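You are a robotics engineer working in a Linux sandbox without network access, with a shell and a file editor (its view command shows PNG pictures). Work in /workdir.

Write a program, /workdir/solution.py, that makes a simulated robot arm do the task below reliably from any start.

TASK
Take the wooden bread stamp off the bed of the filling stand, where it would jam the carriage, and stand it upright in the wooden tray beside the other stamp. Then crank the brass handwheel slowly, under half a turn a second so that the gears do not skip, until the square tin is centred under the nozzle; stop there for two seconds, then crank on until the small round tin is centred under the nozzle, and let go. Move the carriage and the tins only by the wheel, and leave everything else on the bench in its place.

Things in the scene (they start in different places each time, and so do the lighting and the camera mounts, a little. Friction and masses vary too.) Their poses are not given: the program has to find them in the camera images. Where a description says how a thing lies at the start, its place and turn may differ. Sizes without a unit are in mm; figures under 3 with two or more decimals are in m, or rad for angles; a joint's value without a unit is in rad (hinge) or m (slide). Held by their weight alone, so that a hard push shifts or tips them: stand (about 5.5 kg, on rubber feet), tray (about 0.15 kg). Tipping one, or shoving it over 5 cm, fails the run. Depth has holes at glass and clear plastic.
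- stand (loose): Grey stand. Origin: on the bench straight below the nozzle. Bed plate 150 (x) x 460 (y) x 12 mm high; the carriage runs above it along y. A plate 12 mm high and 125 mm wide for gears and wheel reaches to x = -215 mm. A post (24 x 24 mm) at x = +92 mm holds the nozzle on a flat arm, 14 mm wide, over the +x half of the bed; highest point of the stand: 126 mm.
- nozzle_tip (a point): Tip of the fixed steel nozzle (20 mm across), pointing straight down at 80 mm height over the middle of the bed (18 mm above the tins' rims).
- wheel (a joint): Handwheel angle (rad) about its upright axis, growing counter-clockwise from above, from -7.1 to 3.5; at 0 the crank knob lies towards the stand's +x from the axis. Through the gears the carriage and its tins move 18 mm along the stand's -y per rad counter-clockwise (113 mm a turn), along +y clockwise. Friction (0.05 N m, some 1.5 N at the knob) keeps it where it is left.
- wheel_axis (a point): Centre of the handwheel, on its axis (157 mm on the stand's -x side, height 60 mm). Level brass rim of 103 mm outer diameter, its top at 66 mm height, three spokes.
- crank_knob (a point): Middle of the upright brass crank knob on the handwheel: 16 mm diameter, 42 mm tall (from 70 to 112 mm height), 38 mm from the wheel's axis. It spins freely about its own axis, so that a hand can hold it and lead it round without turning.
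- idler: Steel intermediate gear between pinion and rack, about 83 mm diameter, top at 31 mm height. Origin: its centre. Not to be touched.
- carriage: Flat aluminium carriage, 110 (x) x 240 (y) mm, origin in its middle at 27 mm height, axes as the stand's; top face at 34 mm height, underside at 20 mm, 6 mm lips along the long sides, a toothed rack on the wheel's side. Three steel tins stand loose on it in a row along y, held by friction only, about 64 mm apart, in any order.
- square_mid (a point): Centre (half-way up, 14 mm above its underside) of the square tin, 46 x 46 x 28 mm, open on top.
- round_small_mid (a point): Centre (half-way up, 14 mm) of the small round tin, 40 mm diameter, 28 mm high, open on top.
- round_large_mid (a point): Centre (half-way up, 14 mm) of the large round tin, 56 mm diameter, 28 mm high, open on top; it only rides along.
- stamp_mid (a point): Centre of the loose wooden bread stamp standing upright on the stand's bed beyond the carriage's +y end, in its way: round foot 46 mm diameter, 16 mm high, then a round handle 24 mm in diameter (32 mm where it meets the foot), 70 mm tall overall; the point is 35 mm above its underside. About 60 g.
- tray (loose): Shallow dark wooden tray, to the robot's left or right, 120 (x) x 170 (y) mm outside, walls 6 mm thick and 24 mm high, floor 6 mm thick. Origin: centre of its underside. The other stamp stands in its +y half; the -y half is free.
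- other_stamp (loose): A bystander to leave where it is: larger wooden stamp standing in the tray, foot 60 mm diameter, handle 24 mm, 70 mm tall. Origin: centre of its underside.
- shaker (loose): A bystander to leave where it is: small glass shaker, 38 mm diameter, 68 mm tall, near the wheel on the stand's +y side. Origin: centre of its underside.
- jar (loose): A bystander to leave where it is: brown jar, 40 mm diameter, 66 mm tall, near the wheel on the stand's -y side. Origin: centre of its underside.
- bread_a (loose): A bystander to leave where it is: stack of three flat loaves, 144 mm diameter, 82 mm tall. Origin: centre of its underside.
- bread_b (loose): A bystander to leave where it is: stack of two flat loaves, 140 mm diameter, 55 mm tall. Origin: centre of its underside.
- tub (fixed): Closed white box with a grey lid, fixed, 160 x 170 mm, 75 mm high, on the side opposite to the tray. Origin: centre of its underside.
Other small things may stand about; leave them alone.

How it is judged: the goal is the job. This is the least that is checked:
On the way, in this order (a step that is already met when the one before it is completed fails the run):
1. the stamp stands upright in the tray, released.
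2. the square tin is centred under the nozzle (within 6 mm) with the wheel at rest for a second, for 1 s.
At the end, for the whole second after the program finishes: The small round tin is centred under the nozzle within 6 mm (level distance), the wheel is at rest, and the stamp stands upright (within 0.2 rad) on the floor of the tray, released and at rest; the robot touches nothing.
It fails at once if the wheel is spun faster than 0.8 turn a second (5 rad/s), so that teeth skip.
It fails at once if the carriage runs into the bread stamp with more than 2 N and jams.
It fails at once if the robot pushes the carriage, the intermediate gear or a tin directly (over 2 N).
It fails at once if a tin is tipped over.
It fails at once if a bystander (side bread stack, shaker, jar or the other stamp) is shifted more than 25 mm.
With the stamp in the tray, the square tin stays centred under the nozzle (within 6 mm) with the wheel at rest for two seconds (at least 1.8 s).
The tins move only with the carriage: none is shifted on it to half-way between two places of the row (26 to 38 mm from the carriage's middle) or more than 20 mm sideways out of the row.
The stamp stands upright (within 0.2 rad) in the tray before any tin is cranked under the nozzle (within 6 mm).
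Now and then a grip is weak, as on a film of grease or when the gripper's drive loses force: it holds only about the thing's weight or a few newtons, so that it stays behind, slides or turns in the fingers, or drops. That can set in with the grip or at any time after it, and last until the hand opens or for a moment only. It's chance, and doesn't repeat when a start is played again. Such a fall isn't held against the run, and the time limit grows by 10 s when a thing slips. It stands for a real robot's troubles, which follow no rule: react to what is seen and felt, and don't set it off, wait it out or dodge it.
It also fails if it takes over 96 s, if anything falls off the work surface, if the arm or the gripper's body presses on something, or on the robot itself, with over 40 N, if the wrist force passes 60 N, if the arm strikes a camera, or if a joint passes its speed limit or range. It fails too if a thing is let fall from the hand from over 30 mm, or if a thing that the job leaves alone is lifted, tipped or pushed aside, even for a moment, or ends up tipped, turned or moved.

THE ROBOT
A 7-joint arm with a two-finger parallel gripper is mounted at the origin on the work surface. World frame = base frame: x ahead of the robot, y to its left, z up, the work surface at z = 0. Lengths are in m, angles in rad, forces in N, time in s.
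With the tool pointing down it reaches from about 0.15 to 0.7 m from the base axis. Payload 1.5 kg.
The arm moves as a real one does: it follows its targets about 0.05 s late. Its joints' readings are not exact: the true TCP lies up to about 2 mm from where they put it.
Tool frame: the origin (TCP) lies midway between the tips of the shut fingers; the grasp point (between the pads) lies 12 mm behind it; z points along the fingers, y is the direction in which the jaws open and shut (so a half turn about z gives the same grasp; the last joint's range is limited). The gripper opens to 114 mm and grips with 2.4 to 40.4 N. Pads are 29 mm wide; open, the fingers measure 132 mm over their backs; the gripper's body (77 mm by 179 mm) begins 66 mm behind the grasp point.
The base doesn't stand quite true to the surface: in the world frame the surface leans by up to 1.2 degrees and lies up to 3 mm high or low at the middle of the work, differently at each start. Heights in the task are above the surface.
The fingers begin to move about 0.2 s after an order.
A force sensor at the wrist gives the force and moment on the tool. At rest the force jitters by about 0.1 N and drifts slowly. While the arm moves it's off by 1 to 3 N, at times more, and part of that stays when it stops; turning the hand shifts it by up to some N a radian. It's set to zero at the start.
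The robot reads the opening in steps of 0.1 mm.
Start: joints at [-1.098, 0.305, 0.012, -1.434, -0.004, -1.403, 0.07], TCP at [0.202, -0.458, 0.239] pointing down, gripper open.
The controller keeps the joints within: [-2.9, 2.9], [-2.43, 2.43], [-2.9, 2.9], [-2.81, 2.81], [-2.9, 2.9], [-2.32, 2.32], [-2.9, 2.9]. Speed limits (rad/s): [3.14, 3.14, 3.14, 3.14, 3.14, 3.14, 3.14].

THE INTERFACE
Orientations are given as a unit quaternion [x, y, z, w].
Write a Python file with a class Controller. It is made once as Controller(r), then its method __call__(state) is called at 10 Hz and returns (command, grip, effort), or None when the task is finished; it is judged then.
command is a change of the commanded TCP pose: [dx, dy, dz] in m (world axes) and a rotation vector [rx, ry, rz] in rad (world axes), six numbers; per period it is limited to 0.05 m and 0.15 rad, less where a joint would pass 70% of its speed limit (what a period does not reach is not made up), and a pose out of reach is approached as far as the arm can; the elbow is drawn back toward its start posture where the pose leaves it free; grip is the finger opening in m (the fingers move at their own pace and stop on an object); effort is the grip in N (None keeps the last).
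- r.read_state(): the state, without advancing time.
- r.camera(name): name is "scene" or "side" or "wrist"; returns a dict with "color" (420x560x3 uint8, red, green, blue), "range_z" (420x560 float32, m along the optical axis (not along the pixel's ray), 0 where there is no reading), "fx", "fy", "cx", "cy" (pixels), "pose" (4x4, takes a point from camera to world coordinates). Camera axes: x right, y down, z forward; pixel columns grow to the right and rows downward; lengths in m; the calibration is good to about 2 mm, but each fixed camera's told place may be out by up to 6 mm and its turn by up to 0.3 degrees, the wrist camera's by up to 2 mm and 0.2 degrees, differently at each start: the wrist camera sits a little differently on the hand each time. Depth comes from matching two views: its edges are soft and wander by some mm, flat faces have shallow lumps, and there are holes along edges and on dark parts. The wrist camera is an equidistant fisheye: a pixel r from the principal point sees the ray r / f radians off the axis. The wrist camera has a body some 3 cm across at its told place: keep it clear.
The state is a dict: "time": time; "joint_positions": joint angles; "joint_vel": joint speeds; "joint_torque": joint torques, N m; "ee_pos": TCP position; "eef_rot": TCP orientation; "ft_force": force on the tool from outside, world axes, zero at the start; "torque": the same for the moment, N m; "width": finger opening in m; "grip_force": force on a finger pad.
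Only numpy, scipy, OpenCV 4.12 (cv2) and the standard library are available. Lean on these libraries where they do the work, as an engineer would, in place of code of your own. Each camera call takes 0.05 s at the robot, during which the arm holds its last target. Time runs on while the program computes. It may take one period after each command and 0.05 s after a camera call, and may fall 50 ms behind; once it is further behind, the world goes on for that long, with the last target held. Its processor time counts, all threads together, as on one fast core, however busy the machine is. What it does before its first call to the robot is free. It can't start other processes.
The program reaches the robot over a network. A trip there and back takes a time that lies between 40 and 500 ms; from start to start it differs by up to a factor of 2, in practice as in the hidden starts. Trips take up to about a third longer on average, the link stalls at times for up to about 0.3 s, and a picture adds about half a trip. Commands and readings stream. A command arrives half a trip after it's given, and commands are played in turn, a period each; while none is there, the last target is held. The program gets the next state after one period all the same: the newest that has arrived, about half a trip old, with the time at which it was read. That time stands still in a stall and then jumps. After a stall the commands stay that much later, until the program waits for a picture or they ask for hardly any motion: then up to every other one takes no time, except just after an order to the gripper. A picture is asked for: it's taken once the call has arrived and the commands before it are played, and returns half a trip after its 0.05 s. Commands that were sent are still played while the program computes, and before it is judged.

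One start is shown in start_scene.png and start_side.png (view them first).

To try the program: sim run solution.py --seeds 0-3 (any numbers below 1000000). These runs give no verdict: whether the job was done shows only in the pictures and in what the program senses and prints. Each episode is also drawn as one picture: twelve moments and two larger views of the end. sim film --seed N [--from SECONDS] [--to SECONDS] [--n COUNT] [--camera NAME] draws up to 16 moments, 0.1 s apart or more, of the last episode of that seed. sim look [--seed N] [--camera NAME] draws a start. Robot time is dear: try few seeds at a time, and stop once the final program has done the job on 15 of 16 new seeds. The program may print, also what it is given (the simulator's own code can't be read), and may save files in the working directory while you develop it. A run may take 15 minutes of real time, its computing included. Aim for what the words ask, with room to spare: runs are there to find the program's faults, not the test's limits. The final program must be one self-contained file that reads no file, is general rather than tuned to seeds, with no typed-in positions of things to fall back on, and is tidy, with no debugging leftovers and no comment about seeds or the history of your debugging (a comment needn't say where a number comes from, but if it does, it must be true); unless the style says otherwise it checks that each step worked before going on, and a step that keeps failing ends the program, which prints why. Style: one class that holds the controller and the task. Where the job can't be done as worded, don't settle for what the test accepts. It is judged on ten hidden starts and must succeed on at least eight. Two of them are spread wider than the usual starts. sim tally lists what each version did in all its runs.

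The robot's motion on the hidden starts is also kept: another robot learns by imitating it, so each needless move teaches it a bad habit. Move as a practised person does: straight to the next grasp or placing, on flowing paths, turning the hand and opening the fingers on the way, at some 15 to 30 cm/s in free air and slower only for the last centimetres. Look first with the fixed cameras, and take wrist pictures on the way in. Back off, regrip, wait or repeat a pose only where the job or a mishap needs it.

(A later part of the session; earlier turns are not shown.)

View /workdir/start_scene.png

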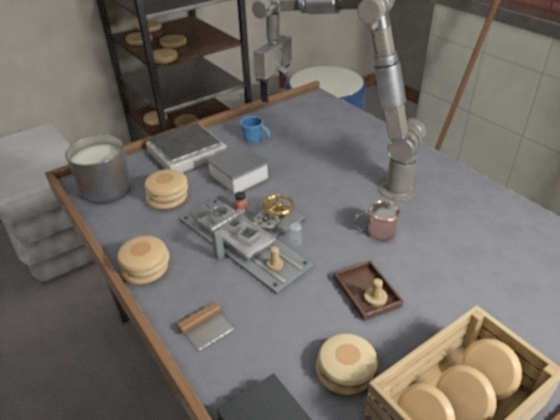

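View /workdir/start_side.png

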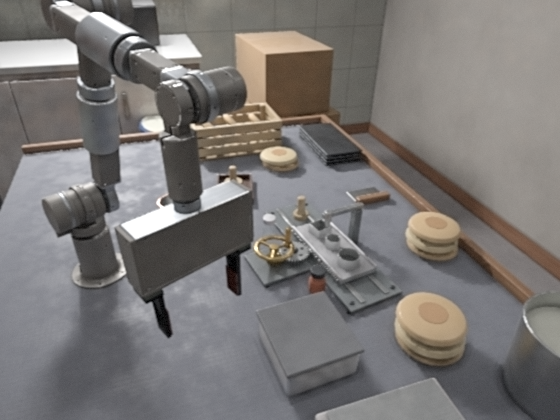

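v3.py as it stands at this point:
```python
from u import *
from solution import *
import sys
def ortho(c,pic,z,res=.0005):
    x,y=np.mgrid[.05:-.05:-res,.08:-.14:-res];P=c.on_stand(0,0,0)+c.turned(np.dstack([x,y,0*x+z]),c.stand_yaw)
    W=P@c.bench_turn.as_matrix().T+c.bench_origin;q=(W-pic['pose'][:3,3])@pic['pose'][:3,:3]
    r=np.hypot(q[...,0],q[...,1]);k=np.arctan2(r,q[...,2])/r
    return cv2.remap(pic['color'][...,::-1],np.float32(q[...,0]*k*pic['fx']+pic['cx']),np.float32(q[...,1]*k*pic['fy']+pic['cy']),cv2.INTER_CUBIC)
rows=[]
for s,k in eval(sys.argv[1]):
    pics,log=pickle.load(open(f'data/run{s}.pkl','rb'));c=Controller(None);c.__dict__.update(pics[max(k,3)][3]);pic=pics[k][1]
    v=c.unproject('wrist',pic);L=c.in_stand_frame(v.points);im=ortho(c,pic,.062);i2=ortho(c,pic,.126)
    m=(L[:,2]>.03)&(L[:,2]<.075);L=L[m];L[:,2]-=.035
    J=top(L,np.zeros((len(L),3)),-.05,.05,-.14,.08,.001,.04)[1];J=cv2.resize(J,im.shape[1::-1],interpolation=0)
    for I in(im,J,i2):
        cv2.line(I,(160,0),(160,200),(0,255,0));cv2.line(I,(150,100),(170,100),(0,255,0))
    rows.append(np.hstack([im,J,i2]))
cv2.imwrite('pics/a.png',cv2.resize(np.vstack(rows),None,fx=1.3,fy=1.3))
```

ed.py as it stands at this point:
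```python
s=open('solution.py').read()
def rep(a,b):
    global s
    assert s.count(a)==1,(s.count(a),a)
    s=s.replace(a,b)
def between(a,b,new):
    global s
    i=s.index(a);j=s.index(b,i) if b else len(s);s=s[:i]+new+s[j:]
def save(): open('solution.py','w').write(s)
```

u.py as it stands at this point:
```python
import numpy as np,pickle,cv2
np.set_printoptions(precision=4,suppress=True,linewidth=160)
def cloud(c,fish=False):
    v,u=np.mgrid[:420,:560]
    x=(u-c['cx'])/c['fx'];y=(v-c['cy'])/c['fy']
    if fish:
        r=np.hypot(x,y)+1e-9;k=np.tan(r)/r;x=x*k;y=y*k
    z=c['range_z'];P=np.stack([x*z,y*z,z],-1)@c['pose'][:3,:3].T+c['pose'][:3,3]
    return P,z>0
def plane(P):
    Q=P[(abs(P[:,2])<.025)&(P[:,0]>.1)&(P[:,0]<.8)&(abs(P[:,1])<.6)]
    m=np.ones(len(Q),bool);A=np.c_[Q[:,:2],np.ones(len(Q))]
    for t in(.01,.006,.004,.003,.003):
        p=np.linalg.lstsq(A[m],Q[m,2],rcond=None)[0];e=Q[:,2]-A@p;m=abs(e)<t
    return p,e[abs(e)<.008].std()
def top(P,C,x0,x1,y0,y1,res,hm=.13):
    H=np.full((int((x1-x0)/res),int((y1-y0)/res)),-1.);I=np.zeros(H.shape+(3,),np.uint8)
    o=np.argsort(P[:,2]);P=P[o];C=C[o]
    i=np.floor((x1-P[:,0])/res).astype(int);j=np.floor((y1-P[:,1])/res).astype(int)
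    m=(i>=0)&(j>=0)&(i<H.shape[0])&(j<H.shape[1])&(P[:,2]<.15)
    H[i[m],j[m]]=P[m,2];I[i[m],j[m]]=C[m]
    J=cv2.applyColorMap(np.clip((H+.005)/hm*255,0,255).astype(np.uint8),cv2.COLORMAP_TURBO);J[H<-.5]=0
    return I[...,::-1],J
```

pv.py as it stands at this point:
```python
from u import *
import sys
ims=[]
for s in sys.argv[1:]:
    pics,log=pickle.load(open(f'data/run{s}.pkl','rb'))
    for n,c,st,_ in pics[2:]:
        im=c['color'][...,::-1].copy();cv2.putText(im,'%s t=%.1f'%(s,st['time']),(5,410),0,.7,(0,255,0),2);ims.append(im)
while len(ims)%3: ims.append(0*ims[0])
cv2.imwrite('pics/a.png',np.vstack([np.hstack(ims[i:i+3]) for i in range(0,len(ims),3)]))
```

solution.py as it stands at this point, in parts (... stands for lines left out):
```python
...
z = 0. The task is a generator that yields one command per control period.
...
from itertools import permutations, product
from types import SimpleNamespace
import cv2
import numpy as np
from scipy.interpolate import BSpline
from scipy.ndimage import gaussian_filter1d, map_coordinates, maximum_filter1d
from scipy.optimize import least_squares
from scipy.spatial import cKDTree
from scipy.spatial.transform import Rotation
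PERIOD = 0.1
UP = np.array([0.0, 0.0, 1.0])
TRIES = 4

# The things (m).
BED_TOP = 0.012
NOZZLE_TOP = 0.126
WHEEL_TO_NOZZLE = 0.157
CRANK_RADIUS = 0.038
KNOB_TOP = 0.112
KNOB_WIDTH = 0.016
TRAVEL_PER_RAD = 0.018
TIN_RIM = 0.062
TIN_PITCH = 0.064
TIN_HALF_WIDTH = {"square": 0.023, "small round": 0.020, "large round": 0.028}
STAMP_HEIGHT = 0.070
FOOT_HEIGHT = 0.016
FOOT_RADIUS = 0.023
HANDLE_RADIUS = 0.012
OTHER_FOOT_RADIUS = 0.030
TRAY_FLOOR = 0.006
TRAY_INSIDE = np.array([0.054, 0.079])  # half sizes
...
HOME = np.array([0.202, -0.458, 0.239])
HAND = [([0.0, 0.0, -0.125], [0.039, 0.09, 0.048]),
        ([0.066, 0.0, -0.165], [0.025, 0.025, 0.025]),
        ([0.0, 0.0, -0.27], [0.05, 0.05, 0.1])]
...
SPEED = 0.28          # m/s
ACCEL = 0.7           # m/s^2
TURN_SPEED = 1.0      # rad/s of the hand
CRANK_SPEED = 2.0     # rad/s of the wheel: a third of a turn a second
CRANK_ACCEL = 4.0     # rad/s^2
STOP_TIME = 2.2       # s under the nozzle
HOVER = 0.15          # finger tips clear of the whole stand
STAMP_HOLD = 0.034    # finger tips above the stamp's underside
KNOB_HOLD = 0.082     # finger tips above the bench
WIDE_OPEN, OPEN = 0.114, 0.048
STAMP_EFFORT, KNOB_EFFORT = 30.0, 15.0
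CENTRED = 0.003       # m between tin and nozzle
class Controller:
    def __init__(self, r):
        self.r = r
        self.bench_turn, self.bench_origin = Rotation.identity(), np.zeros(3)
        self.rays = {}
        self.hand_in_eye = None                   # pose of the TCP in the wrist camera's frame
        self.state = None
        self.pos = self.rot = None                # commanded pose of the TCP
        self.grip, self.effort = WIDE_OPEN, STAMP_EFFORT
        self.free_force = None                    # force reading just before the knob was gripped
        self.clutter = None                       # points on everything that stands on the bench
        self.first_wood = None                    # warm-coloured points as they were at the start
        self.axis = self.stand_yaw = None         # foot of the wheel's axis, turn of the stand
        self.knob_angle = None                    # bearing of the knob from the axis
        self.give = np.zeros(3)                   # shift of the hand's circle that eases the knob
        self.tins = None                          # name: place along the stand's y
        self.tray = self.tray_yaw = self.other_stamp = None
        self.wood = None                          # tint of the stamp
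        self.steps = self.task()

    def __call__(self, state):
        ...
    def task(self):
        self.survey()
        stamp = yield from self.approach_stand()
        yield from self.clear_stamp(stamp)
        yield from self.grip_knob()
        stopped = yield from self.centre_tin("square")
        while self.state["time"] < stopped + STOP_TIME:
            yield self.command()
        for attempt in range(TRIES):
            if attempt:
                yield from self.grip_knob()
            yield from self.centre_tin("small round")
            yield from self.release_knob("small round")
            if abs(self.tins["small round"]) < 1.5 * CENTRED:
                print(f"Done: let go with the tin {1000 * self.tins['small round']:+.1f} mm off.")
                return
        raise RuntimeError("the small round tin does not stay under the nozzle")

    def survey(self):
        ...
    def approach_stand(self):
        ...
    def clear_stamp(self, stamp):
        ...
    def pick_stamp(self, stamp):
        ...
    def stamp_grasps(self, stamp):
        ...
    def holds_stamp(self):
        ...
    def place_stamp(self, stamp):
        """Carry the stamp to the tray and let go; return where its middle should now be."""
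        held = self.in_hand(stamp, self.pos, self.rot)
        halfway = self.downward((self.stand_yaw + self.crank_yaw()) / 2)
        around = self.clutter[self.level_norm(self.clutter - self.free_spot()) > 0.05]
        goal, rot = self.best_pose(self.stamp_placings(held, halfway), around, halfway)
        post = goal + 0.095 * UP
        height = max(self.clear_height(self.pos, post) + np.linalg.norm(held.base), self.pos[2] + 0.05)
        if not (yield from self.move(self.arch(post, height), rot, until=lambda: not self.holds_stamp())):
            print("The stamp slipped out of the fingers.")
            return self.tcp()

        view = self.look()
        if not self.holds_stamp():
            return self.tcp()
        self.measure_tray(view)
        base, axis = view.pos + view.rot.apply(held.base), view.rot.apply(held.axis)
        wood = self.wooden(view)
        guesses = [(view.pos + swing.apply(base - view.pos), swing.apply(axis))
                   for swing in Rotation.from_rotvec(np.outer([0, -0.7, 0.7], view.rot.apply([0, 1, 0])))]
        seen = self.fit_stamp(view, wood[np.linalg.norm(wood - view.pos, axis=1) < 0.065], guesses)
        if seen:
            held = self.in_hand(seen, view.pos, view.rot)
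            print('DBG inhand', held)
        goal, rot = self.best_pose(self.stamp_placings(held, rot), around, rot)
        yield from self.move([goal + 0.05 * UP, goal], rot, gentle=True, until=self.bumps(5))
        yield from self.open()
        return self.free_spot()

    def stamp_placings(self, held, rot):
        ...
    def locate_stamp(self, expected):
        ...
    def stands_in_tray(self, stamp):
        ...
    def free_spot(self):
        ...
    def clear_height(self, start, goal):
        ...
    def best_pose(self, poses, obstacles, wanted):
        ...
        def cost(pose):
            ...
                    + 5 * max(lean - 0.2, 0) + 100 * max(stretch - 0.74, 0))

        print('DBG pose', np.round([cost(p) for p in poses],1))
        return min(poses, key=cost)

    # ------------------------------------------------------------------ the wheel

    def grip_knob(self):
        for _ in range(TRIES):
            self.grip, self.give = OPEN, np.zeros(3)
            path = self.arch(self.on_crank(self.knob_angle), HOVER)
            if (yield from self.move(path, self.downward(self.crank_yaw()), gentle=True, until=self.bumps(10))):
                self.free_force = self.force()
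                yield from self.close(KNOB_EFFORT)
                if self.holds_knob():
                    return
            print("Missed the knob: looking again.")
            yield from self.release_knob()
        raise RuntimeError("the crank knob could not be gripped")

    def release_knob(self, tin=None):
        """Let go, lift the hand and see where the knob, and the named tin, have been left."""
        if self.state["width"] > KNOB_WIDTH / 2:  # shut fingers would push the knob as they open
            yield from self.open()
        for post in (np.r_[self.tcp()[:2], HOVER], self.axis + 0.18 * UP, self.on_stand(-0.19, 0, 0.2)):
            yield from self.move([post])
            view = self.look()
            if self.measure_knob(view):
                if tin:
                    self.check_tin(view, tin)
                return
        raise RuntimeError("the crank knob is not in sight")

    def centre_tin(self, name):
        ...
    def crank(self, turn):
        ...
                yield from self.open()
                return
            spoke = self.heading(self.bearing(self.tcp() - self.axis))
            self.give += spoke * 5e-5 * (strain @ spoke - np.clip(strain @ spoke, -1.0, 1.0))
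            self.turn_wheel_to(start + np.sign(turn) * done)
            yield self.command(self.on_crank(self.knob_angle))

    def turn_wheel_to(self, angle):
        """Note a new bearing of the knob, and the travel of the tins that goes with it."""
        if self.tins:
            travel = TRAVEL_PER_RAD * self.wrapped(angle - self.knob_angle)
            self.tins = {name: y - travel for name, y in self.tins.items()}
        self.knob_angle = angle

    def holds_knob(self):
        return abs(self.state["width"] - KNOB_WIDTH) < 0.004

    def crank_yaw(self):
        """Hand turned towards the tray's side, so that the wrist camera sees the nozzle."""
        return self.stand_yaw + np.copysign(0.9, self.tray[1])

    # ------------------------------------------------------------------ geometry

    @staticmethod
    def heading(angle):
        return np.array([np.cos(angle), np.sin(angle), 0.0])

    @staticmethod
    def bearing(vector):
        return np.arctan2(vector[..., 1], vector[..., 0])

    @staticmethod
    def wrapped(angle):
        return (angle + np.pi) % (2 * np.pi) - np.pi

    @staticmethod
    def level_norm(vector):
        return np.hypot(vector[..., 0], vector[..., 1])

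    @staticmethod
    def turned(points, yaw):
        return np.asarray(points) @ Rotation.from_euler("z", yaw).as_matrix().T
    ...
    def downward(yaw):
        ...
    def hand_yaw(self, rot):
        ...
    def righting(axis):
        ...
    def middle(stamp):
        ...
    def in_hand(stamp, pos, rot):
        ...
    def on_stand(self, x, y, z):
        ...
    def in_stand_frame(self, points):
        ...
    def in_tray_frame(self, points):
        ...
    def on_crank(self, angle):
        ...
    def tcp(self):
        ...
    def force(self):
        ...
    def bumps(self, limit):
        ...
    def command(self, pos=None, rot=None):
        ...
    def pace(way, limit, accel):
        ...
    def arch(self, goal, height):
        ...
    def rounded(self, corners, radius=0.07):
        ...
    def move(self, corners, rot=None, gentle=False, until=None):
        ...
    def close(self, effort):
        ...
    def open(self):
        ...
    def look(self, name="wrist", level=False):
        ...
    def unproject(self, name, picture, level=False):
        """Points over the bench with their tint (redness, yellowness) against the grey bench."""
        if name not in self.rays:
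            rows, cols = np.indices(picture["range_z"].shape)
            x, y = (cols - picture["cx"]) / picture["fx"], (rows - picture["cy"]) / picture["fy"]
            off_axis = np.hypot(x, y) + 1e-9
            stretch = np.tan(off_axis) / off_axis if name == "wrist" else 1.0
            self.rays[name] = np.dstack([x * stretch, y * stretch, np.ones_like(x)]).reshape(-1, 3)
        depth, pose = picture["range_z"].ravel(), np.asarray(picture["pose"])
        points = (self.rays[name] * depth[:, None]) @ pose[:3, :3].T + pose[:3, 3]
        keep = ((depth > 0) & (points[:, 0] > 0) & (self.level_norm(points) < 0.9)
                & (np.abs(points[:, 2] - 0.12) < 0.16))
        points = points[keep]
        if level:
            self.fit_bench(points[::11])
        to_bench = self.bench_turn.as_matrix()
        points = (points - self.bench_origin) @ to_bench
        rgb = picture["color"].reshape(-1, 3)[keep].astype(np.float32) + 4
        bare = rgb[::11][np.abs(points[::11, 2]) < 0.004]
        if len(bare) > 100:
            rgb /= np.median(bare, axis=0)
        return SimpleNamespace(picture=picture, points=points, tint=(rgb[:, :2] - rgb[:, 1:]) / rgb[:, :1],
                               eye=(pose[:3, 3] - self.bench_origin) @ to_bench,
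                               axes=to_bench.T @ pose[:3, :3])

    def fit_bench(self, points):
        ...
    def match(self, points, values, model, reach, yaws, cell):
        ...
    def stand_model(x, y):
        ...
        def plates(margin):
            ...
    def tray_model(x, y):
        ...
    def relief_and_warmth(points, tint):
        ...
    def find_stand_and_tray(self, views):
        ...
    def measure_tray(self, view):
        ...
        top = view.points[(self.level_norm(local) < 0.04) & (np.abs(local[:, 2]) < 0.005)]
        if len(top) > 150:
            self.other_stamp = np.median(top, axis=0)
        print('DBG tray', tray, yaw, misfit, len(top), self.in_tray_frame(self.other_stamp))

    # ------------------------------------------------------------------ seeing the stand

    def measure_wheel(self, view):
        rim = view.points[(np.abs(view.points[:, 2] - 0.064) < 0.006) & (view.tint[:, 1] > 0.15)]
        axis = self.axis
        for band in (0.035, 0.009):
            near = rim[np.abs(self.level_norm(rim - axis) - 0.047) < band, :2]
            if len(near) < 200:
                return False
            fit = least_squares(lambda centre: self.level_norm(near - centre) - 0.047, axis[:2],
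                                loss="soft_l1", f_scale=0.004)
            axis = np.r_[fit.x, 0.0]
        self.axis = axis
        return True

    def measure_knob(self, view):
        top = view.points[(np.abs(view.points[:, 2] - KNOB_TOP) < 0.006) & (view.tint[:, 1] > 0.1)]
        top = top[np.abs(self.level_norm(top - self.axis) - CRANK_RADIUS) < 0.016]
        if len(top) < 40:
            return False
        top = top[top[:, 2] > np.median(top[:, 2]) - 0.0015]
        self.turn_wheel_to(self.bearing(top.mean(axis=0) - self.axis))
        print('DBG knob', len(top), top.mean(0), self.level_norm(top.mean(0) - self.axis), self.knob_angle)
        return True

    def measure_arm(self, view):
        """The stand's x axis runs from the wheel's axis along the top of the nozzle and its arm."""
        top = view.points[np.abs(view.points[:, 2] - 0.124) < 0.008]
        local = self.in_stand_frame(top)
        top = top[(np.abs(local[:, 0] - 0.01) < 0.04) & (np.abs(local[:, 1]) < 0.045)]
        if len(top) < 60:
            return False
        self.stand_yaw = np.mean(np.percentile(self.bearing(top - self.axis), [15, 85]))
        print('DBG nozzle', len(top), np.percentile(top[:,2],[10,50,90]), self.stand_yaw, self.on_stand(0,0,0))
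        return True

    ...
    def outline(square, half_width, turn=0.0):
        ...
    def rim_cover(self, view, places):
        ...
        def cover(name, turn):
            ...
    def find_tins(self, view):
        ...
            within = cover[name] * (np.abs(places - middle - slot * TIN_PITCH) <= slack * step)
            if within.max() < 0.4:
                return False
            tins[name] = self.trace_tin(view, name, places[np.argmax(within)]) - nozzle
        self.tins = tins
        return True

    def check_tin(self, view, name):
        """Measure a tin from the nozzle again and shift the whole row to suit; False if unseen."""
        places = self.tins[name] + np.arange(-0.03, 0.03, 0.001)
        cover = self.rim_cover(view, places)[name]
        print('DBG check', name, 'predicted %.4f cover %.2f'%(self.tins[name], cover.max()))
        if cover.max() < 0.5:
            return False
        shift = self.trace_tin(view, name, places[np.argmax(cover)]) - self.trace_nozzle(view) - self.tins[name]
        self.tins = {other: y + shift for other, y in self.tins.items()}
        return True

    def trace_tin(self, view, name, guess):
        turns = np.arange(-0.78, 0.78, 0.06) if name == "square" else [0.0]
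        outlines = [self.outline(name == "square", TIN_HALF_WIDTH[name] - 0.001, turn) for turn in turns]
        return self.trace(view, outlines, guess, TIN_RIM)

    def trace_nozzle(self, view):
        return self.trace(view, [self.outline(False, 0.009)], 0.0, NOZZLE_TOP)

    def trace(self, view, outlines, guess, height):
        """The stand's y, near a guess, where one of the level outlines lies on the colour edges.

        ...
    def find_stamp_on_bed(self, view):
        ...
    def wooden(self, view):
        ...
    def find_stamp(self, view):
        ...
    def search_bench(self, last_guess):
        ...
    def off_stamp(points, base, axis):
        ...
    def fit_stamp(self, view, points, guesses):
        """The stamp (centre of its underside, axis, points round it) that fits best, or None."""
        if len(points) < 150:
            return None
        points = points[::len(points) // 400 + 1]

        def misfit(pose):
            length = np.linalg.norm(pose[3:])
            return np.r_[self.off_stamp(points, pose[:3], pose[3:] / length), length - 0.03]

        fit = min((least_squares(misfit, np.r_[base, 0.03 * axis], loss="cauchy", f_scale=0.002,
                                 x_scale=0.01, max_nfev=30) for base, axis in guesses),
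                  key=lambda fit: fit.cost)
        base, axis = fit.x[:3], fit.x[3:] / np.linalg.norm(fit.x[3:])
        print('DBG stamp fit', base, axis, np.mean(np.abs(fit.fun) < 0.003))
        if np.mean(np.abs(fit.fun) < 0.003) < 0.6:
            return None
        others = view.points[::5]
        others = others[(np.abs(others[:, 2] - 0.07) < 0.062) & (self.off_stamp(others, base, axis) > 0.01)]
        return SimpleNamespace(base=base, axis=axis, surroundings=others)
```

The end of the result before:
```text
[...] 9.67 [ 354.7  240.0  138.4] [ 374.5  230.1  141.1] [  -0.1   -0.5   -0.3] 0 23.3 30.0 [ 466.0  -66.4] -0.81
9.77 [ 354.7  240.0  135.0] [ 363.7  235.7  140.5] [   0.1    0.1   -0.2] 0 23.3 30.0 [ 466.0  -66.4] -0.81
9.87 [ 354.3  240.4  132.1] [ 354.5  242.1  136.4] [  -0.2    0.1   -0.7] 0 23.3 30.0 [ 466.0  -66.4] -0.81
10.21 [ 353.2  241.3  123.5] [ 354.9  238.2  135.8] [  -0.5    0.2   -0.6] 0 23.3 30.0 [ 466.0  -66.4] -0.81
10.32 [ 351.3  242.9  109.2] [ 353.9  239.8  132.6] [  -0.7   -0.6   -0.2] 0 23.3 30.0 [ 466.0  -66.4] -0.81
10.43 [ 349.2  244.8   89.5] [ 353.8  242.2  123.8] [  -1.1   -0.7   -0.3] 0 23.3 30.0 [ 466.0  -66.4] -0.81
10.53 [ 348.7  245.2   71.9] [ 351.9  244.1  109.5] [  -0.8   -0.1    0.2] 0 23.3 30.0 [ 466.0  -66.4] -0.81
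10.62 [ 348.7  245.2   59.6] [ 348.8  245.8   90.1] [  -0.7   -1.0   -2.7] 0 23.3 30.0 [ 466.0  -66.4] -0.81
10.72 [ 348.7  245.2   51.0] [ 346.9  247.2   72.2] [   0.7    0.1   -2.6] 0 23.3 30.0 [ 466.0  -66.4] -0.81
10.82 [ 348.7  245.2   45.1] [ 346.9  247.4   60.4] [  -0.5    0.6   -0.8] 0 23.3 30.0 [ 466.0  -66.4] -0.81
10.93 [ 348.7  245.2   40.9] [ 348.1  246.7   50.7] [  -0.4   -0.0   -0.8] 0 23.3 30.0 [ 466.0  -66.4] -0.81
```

```bash
cd /workdir; grep -E "^seed .:|pose|look|survey" out.txt | head -40; grep pose out.txt | awk 'NR%3==1'; python3 v3.py "[(8,3),(8,6),(9,3),(9,6),(6,3),(6,6),(6,7)]" ; sed -i 's/max(k,3)/max(k,4)/' v3.py;  python3 v3.py "[(8,3),(8,6),(9,3),(9,6),(6,3),(6,7)]"
```

View /workdir/pics/a.png

```text
seed 3: ran (25.09 s, 0.67 s of it while the program computed)
    DBG survey [ 0.6299 -0.0779  0.    ] 1.1102230246251565e-15 0.263293981552124 [0.3549 0.2741 0.    ] -8.881784197001252e-16 0.3444077968597412
    DBG look 3.2 [-0.0023  0.0027  0.0006] 0.005545160667153307
    DBG pose [3.3 1.6 1.2 1.2 1.5 2.  2.2 2.6 2.5 2.1 2.  1.7 1.8]
    DBG pose [13.9 12.9  8.6  4.3  1.6  1.2  0.8  0.4  0.   0.4  0.8  1.2  1.6  2.   5.2  9.6 13.9]
    DBG look 10.0 [-0.0029  0.0029  0.0018] 0.003841412567323044
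    DBG pose [13.7 13.2  8.8  4.5  1.6  1.2  0.8  0.4  0.   0.4  0.8  1.2  1.6  2.   5.1  9.4 13.7]
    DBG look 12.5 [-0.0005  0.0004 -0.003 ] 0.006396037915194901
    DBG look 17.4 [-0.001   0.0013 -0.001 ] 0.007344565122122366
    DBG look 22.4 [-0.001  -0.0005 -0.0006] 0.004759920303156024
    DBG look 23.7 [-0.0001  0.0019 -0.0013] 0.005582314154756776
seed 4: ran (27.09 s, 0.66 s of it while the program computed)
    DBG survey [0.6081 0.1121 0.    ] 0.48000000000000154 0.3008381128311157 [0.3228 0.3767 0.    ] -8.881784197001252e-16 0.2949782609939575
    DBG look 4.0 [-0.0027  0.0023  0.0007] 0.009356086860022837
    DBG pose [1.9 1.9 1.9 1.6 1.3 1.  0.5 0.4 0.6 0.9 1.2 1.7 2.4]
    DBG pose [14.6 10.2  5.9  2.   1.6  1.2  0.8  0.4  0.   0.4  0.8  1.2  1.6  3.6  7.9 12.2 14.6]
    DBG look 8.7 [-0.0017  0.0012  0.0034] 0.006365438745106785
    DBG pose [14.6 10.3  6.   2.   1.6  1.2  0.8  0.4  0.   0.4  0.8  1.2  1.6  3.6  7.9 12.2 14.6]
    DBG look 11.3 [-0.0006  0.0003 -0.0028] 0.005595502718186603
    DBG look 17.6 [-0.0013 -0.     -0.0007] 0.004319541689886849
    DBG look 24.4 [-0.0013  0.0032 -0.0007] 0.006842373034632844
    DBG look 25.7 [-0.0008 -0.0009 -0.0015] 0.0067587917099530374
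seed 5: ran (27.28 s, 0.71 s of it while the program computed)
    DBG survey [0.62   0.1001 0.    ] -0.15999999999999903 0.30282342433929443 [0.411  0.3722 0.    ] -0.1500000000000008 0.29592812061309814
    DBG look 3.9 [-0.0022  0.0022  0.0003] 0.010781413606162726
    DBG pose [7.8 4.2 1.5 1.3 1.  0.8 0.8 1.2 1.3 1.5 1.6 1.6 1.8]
    DBG pose [10.9 14.4 11.6  7.2  2.9  1.2  0.8  0.4  0.   0.4  0.8  1.2  1.6  2.   2.4  6.6 10.9]
    DBG look 8.7 [-0.002   0.0018  0.002 ] 0.007902789289328952
    DBG pose [11.  14.4 11.9  7.4  3.1  1.2  0.8  0.6  0.2  0.4  0.9  1.2  1.6  2.   2.4  6.5 11. ]
    DBG look 11.4 [-0.0002  0.0004 -0.0027] 0.009841632450650227
    DBG look 17.7 [ 0.0011  0.0043 -0.0006] 0.010473365926586296
    DBG look 24.5 [ 0.0008  0.0013 -0.0005] 0.013227121968775533
    DBG look 25.9 [-0.0011 -0.001  -0.0017] 0.01030715251776388
seed 6: ran (28.42 s, 0.68 s of it while the program computed)
    DBG survey [ 0.6588 -0.0907  0.    ] -0.07999999999999896 0.3287498950958252 [0.395  0.3454 0.    ] -8.881784197001252e-16 0.30965447425842285
    DBG look 3.3 [-0.0019  0.0021  0.0005] 0.010331984026429989
    DBG pose [3.2 1.8 1.5 1.2 0.9 0.6 0.3 0.3 0.6 0.9 1.2 1.6 2.1]
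    DBG pose [12.2 14.6 10.2  5.9  1.6  1.2  0.8  0.4  0.   0.4  0.8  1.2  1.6  2.   3.6  7.9 12.2]
    DBG look 8.5 [-0.0009  0.002   0.004 ] 0.00995478029850431
    DBG pose [12.1 14.8 10.6  6.2  1.9  1.2  0.8  0.5  0.   0.4  0.8  1.2  1.6  2.   3.5  7.8 12.1]
    DBG pose [3.3 1.6 1.2 1.2 1.5 2.  2.2 2.6 2.5 2.1 2.  1.7 1.8]
    DBG pose [1.9 1.9 1.9 1.6 1.3 1.  0.5 0.4 0.6 0.9 1.2 1.7 2.4]
    DBG pose [7.8 4.2 1.5 1.3 1.  0.8 0.8 1.2 1.3 1.5 1.6 1.6 1.8]
    DBG pose [3.2 1.8 1.5 1.2 0.9 0.6 0.3 0.3 0.6 0.9 1.2 1.6 2.1]
    DBG pose [3.  1.4 1.1 1.  1.2 1.5 1.6 1.9 2.  1.9 1.6 1.6 1.9]
    DBG pose [1.8 1.5 1.2 1.1 1.1 1.  0.9 1.1 1.2 1.2 1.2 1.5 1.8]
    DBG pose [5.7 2.1 1.3 1.  1.1 1.4 1.6 2.1 2.4 2.2 1.9 1.6 1.9]
```

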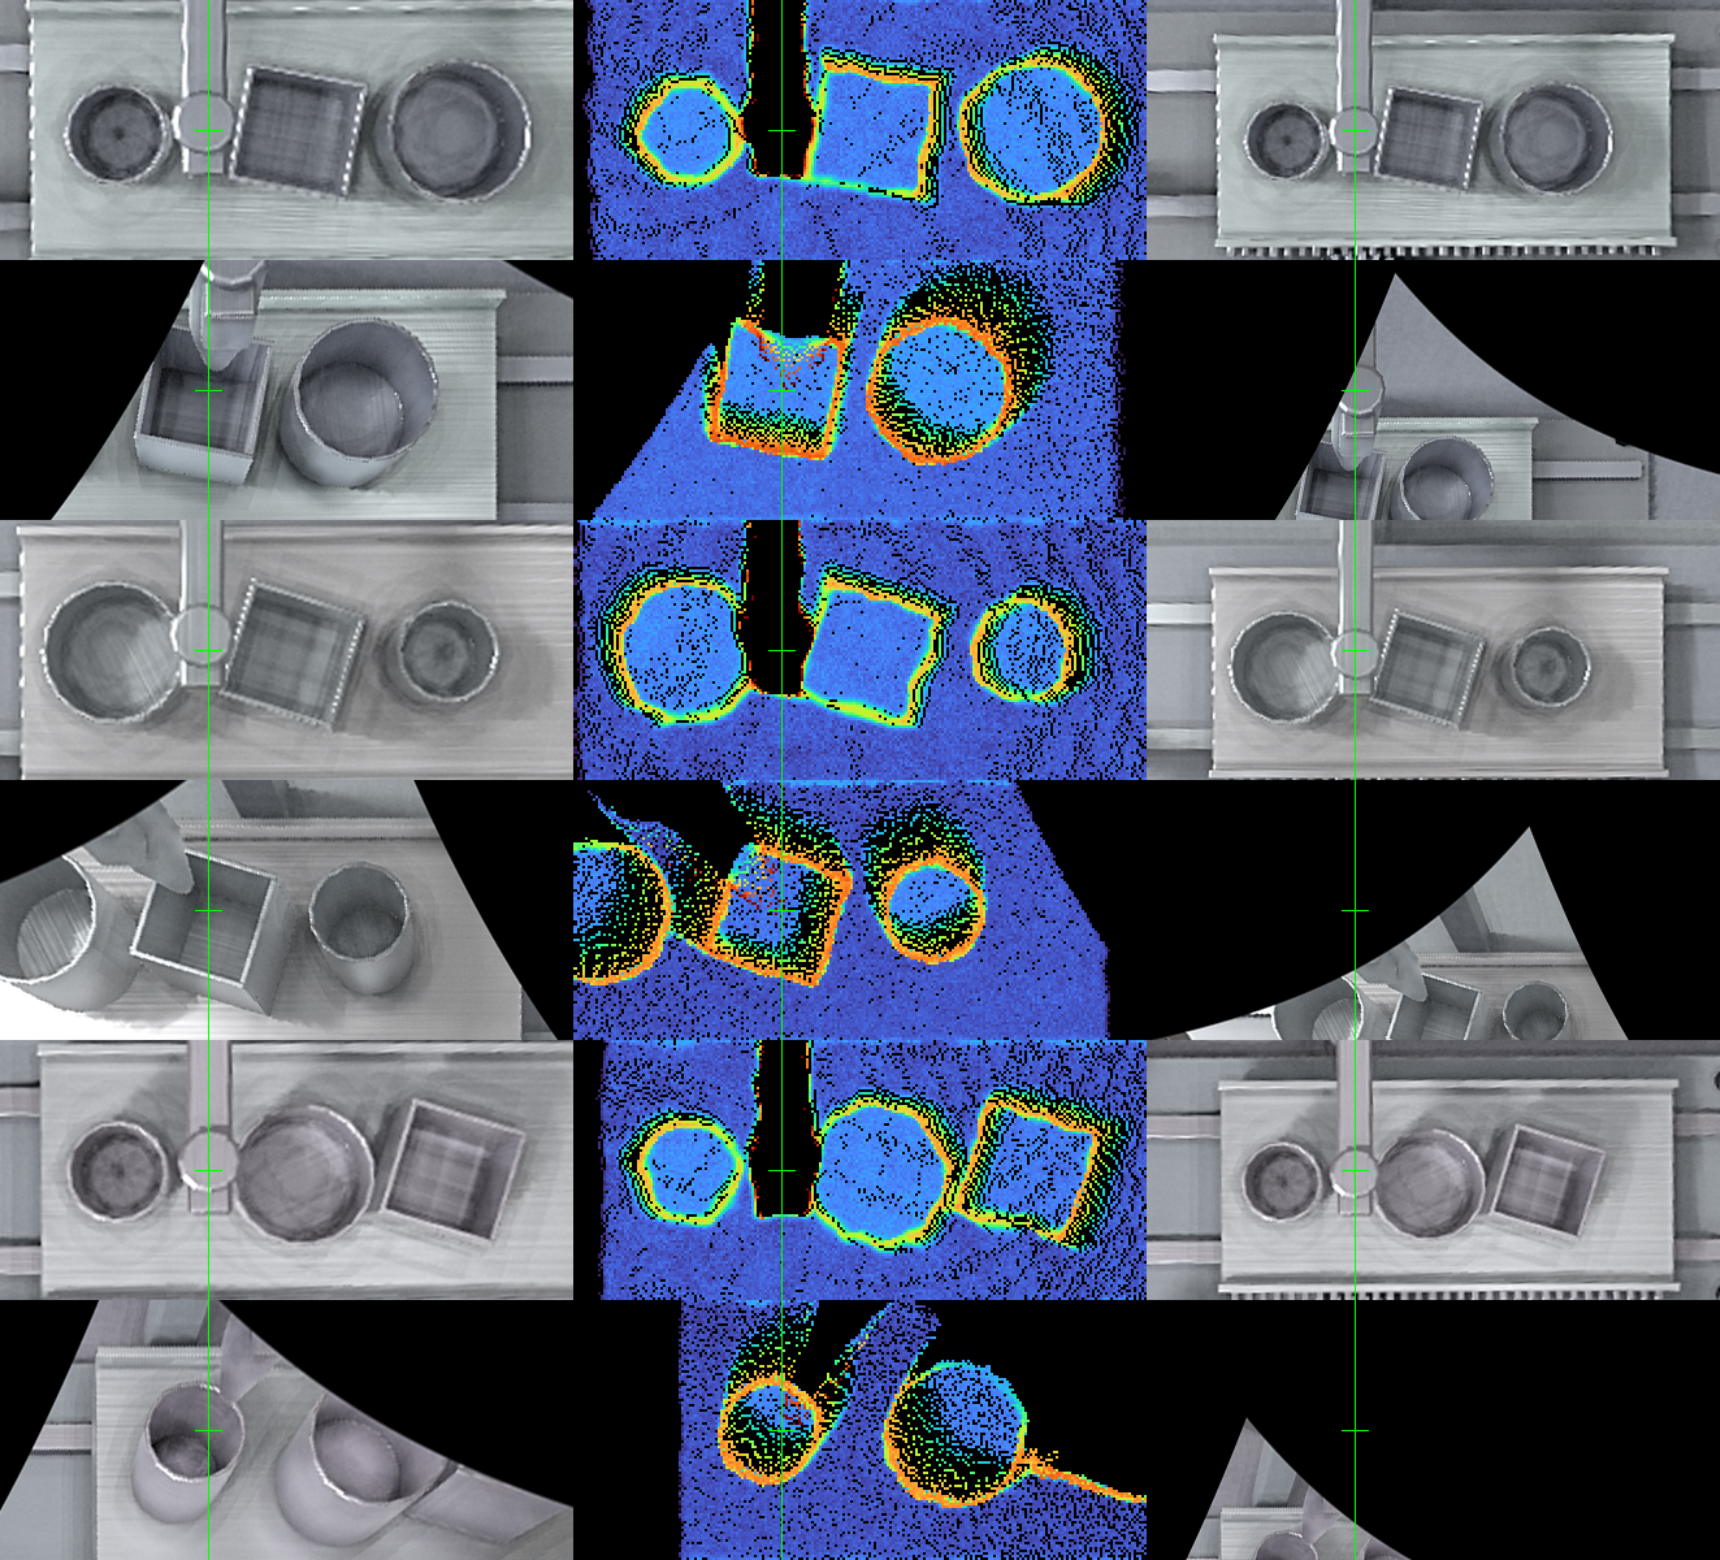

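```bash
cd /workdir; python3 - <<'E'
from ed import *
between("    def crank_yaw","    # ------------------------------------------------------------------ geometry",'''    def crank_yaw(self, angle):
        """Hand turned to the tray's side, so that the nozzle is in a corner of the wrist picture."""
        return self.bearing(self.on_stand(0, 0, 0) - self.on_crank(angle)) + np.copysign(0.75, self.tray[1])

''')
rep("(self.stand_yaw + self.crank_yaw())","(self.stand_yaw + self.crank_yaw(self.knob_angle))")
rep('''            if (yield from self.move(path, self.downward(self.crank_yaw()), gentle''','''            rot = self.downward(self.crank_yaw(self.knob_angle + self.tins[tin] / TRAVEL_PER_RAD))
            if (yield from self.move(path, rot, gentle''')
rep('''    def grip_knob(self):
''','''    def grip_knob(self, tin):
        """Take hold of the knob, with the hand turned for watching the named tin arrive."""
''')
rep('''self.grip_knob()
        stopped''','''self.grip_knob("square")
        stopped''')
rep('''self.grip_knob()
            yield from self.centre''','''self.grip_knob("small round")
            yield from self.centre''')
between("            yield from self.release_knob(\"small round\")","        raise RuntimeError(\"the small",'''            view = yield from self.release_knob()
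            if self.is_centred(view, "small round", 1.5 * CENTRED):
                print("Done.")
                return
''')
between("    def release_knob","    def turn_wheel_to",'''    def release_knob(self):
        """Let go, lift the hand and see where the knob has been left; return that view."""
        if self.state["width"] > KNOB_WIDTH / 2:  # shut fingers would push the knob as they open
            yield from self.open()
        for post in (np.r_[self.pos[:2], HOVER], self.axis + 0.18 * UP, self.on_stand(-0.19, 0, 0.2)):
            yield from self.move([post])
            view = self.look()
            if self.measure_knob(view):
                return view
        raise RuntimeError("the crank knob is not in sight")

    def centre_tin(self, name):
        """Crank until the tin is seen under the nozzle; return the time at which it was."""
        for _ in range(2 * TRIES):
            yield from self.crank(self.tins[name] / TRAVEL_PER_RAD)
            if self.holds_knob():
                view = self.look()
                if self.is_centred(view, name, CENTRED):
                    return self.state["time"]
                knob = self.knob_top(view)
                if knob is not None and self.level_norm(knob - view.pos) < 0.008:
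                    continue
            print("The knob slipped: gripping it again.")
            self.is_centred((yield from self.release_knob()), name, CENTRED)
            yield from self.grip_knob(name)
        raise RuntimeError(f"the {name} tin could not be centred")

    def is_centred(self, view, name, tolerance):
        """Whether the tin is seen under the nozzle; if it is seen elsewhere, that is noted."""
        offset = self.measure_tin(view, name)
        if offset is None:
            print(f"The {name} tin is not in sight.")
            return False
        print(f"The {name} tin is {1000 * offset:+.1f} mm from the nozzle.")
        if abs(offset) > tolerance:
            self.tins = {other: y + offset - self.tins[name] for other, y in self.tins.items()}
        return abs(offset) <= tolerance

    def crank(self, turn):
        """Lead the knob round and let it come to rest, giving way where it pulls the hand aside."""
        start, yaw = self.knob_angle, self.hand_yaw(self.rot)
        swing = self.wrapped(self.crank_yaw(start + turn) - yaw)
        way = np.linspace(0, abs(turn) + 1e-6, 100)
        shares = self.pace(way, np.full(len(way), CRANK_SPEED), CRANK_ACCEL) / way[-1]
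        for share in np.r_[shares, 1.0, 1.0]:
            if not self.holds_knob():
                return
            strain = self.force() - self.free_force
            if self.level_norm(strain) > 25:
                yield from self.open()
                return
            spoke = self.tcp() - self.axis - self.give
            self.give += 0.15 * (self.level_norm(spoke) - CRANK_RADIUS) * self.heading(self.bearing(spoke))
            self.give[2] += 4e-5 * strain[2]
            self.give = np.clip(self.give, -0.005, 0.005)
            self.turn_wheel_to(start + share * turn)
            yield self.command(self.on_crank(self.knob_angle), self.downward(yaw + share * swing))

''')
between("    def check_tin","    def trace_nozzle",'''    def measure_tin(self, view, name):
        """How far along the row a tin is from the nozzle, or None if it is not seen."""
        places = self.tins[name] + np.arange(-0.03, 0.03, 0.001)
        cover = self.rim_cover(view, places)[name]
        print('DBG check', name, 'predicted %.4f cover %.2f'%(self.tins[name], cover.max()))
        if cover.max() < 0.6:
            return None
        return self.trace_tin(view, name, places[np.argmax(cover)]) - self.trace_nozzle(view)

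    def trace_tin(self, view, name, guess):
        """A tin's place along the stand's y, from the outer and inner edges of its rim."""
        turns = np.arange(-0.78, 0.78, 0.06) if name == "square" else [0.0]
        outlines = [np.hstack([self.outline(name == "square", TIN_HALF_WIDTH[name] - inset, turn)
                               for inset in (0.0, 0.002)]) for turn in turns]
        return self.trace(view, outlines, guess, TIN_RIM)

''')
between("    def measure_wheel","        axis = self.axis\n",'''    @staticmethod
    def at_height(view, points, height):
        """Points slid along their rays to a known height, which undoes the blur of the depth."""
        rays = points - view.eye
        return view.eye + rays * (height - view.eye[2]) / rays[:, 2:]

    def measure_wheel(self, view):
        brass = (np.abs(view.points[:, 2] - 0.04) < 0.032) & (view.tint[:, 1] > 0.2)
        rim = self.at_height(view, view.points[brass], 0.06)
''')
s=s.replace("0.047","RIM_RADIUS").replace("CRANK_RADIUS = 0.038\n","RIM_RADIUS = 0.046  # middle of the wheel's rim\nCRANK_RADIUS = 0.038\n")
between("    def measure_knob","    def measure_arm",'''    def knob_top(self, view):
        """Centre of the knob's top face, or None if it is not seen."""
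        top = view.points[(np.abs(view.points[:, 2] - KNOB_TOP) < 0.006) & (view.tint[:, 1] > 0.1)]
        top = top[np.abs(self.level_norm(top - self.axis) - CRANK_RADIUS) < 0.016]
        if len(top) < 40:
            return None
        return top[top[:, 2] > np.median(top[:, 2]) - 0.0015].mean(axis=0)

    def measure_knob(self, view):
        knob = self.knob_top(view)
        if knob is not None:
            self.turn_wheel_to(self.bearing(knob - self.axis))
        return knob is not None

''')
rep('''        return SimpleNamespace(picture=picture, points=points, tint=''','''        steps = cv2.morphologyEx(picture["range_z"], cv2.MORPH_GRADIENT, np.ones((3, 3), np.uint8))
        return SimpleNamespace(picture=picture, points=points, solid=steps.ravel()[keep] < 0.007,
                               tint=''')
rep("others = view.points[::5]","others = view.points[view.solid][::3]")
rep('''        post = goal + 0.095 * UP
        height = max(self.clear_height(self.pos, post) + np.linalg.norm(held.base), self.pos[2] + 0.05)
        if not (yield from self.move(self.arch(post, height), rot, until=lambda: not self.holds_stamp())):
''','''        height = max(self.clear_height(self.pos, goal) + np.linalg.norm(held.base),
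                     self.pos[2] + 0.05, goal[2] + 0.09)
        path = self.arch(np.r_[goal[:2], height], height)
        if not (yield from self.move(path, rot, until=lambda: not self.holds_stamp())):
''')
rep("self.move([goal + 0.05 * UP, goal]","self.move([goal + 0.06 * UP, goal]")
save()
E
cat > v6.py <<'E'
from u import *
from solution import *
import sys,solution
solution.print=lambda *a:None
for s in range(3,10):
    pics,log=pickle.load(open(f'data/run{s}.pkl','rb'));c=Controller(None);c.__dict__.update(pics[4][3]);v=c.unproject('wrist',pics[3][1])
    a=c.axis;t=c.tins;c.measure_wheel(v);c.measure_knob(v);c.measure_arm(v);c.find_tins(v);print(s,(c.axis-a)*1e3,c.level_norm(c.knob_top(v)-c.axis),{k:round(float(t[k]-c.tins[k])*1e3,1) for k in t})
    t=c.tins;a0=c.knob_angle;a=c.axis
    for k in range(6,len(pics)):
        v=c.unproject('wrist',pics[k][1]);cmd=pics[k][3]['knob_angle'];c.measure_wheel(v);an=cmd+c.wrapped(c.bearing(c.knob_top(v)-c.axis)-cmd);da=c.axis-a;c.axis=a
        c.tins={n:y-.018*(an-a0) for n,y in t.items()};n=min(c.tins,key=lambda n:abs(c.tins[n]));print('   ',n,'%.1f %.1f'%(c.tins[n]*1e3,c.measure_tin(v,n)*1e3),(da*1e3).round(1))
E
python3 v6.py
```

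```text
3 [-2.1335  0.1302  0.    ] 0.039088345556556076 {'large round': -0.5, 'small round': 1.0, 'square': -1.0}
    square 1.6 -0.4 [-0.9 -0.8  0. ]
    small round 1.5 0.0 [ 0.  -1.6  0. ]
    small round 1.3 -0.2 [ 0.1 -1.1  0. ]
4 [-1.579  -0.2342  0.    ] 0.039341425921251304 {'square': 1.0, 'large round': -0.5, 'small round': 0.0}
    square -0.3 -1.3 [-0.6 -1.9  0. ]
    small round 3.7 2.2 [ 0.3 -2.7  0. ]
    small round 2.6 2.1 [ 0.3 -2.   0. ]
5 [-1.4007  0.735   0.    ] 0.03896417741102982 {'square': -0.5, 'large round': 0.5, 'small round': -1.0}
    square -1.9 -1.9 [-0.1 -1.3  0. ]
    small round 4.3 0.8 [-1.   1.3  0. ]
    small round 2.6 0.6 [ 0.6 -0.6  0. ]
6 [-1.819   0.1289  0.    ] 0.039163269048452416 {'square': 0.5, 'large round': -0.5, 'small round': -1.5}
    square 0.1 -1.4 [-0.6 -2.6  0. ]
    small round 6.0 5.0 [-0.4 -2.4  0. ]
    small round -1.0 -2.0 [ 0.1 -2.5  0. ]
    small round -1.9 -1.4 [-0.  -2.2  0. ]
7 [-1.757  -0.2029  0.    ] 0.03962590695437808 {'square': -1.0, 'small round': 0.0, 'large round': -1.5}
    square -2.7 -1.7 [ 1.3 -3.2  0. ]
    small round 3.2 3.2 [ 0.3 -2.2  0. ]
    small round -0.3 0.7 [ 0.4 -2.1  0. ]
    small round -1.3 -1.3 [ 0.4 -1.7  0. ]
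8 [-1.665 -0.508  0.   ] 0.03879776982477942 {'large round': -0.5, 'square': -1.0, 'small round': -0.5}
    square 0.7 3.7 [ 1.4 -2.4  0. ]
    small round -0.0 -1.5 [ 1.1 -3.2  0. ]
    small round -1.4 -0.4 [ 1.1 -2.7  0. ]
9 [-1.4691  0.3006  0.    ] 0.03920910810508243 {'small round': 0.0, 'square': -1.0, 'large round': -0.5}
    square -1.1 1.9 [-1.6  0.8  0. ]
    square -2.9 -0.4 [-1.3  0.6  0. ]
    small round -1.4 -3.9 [0.1 1.3 0. ]
    small round 2.9 0.4 [0.1 1.1 0. ]
    small round 0.6 0.6 [-0.1  0.9  0. ]
```

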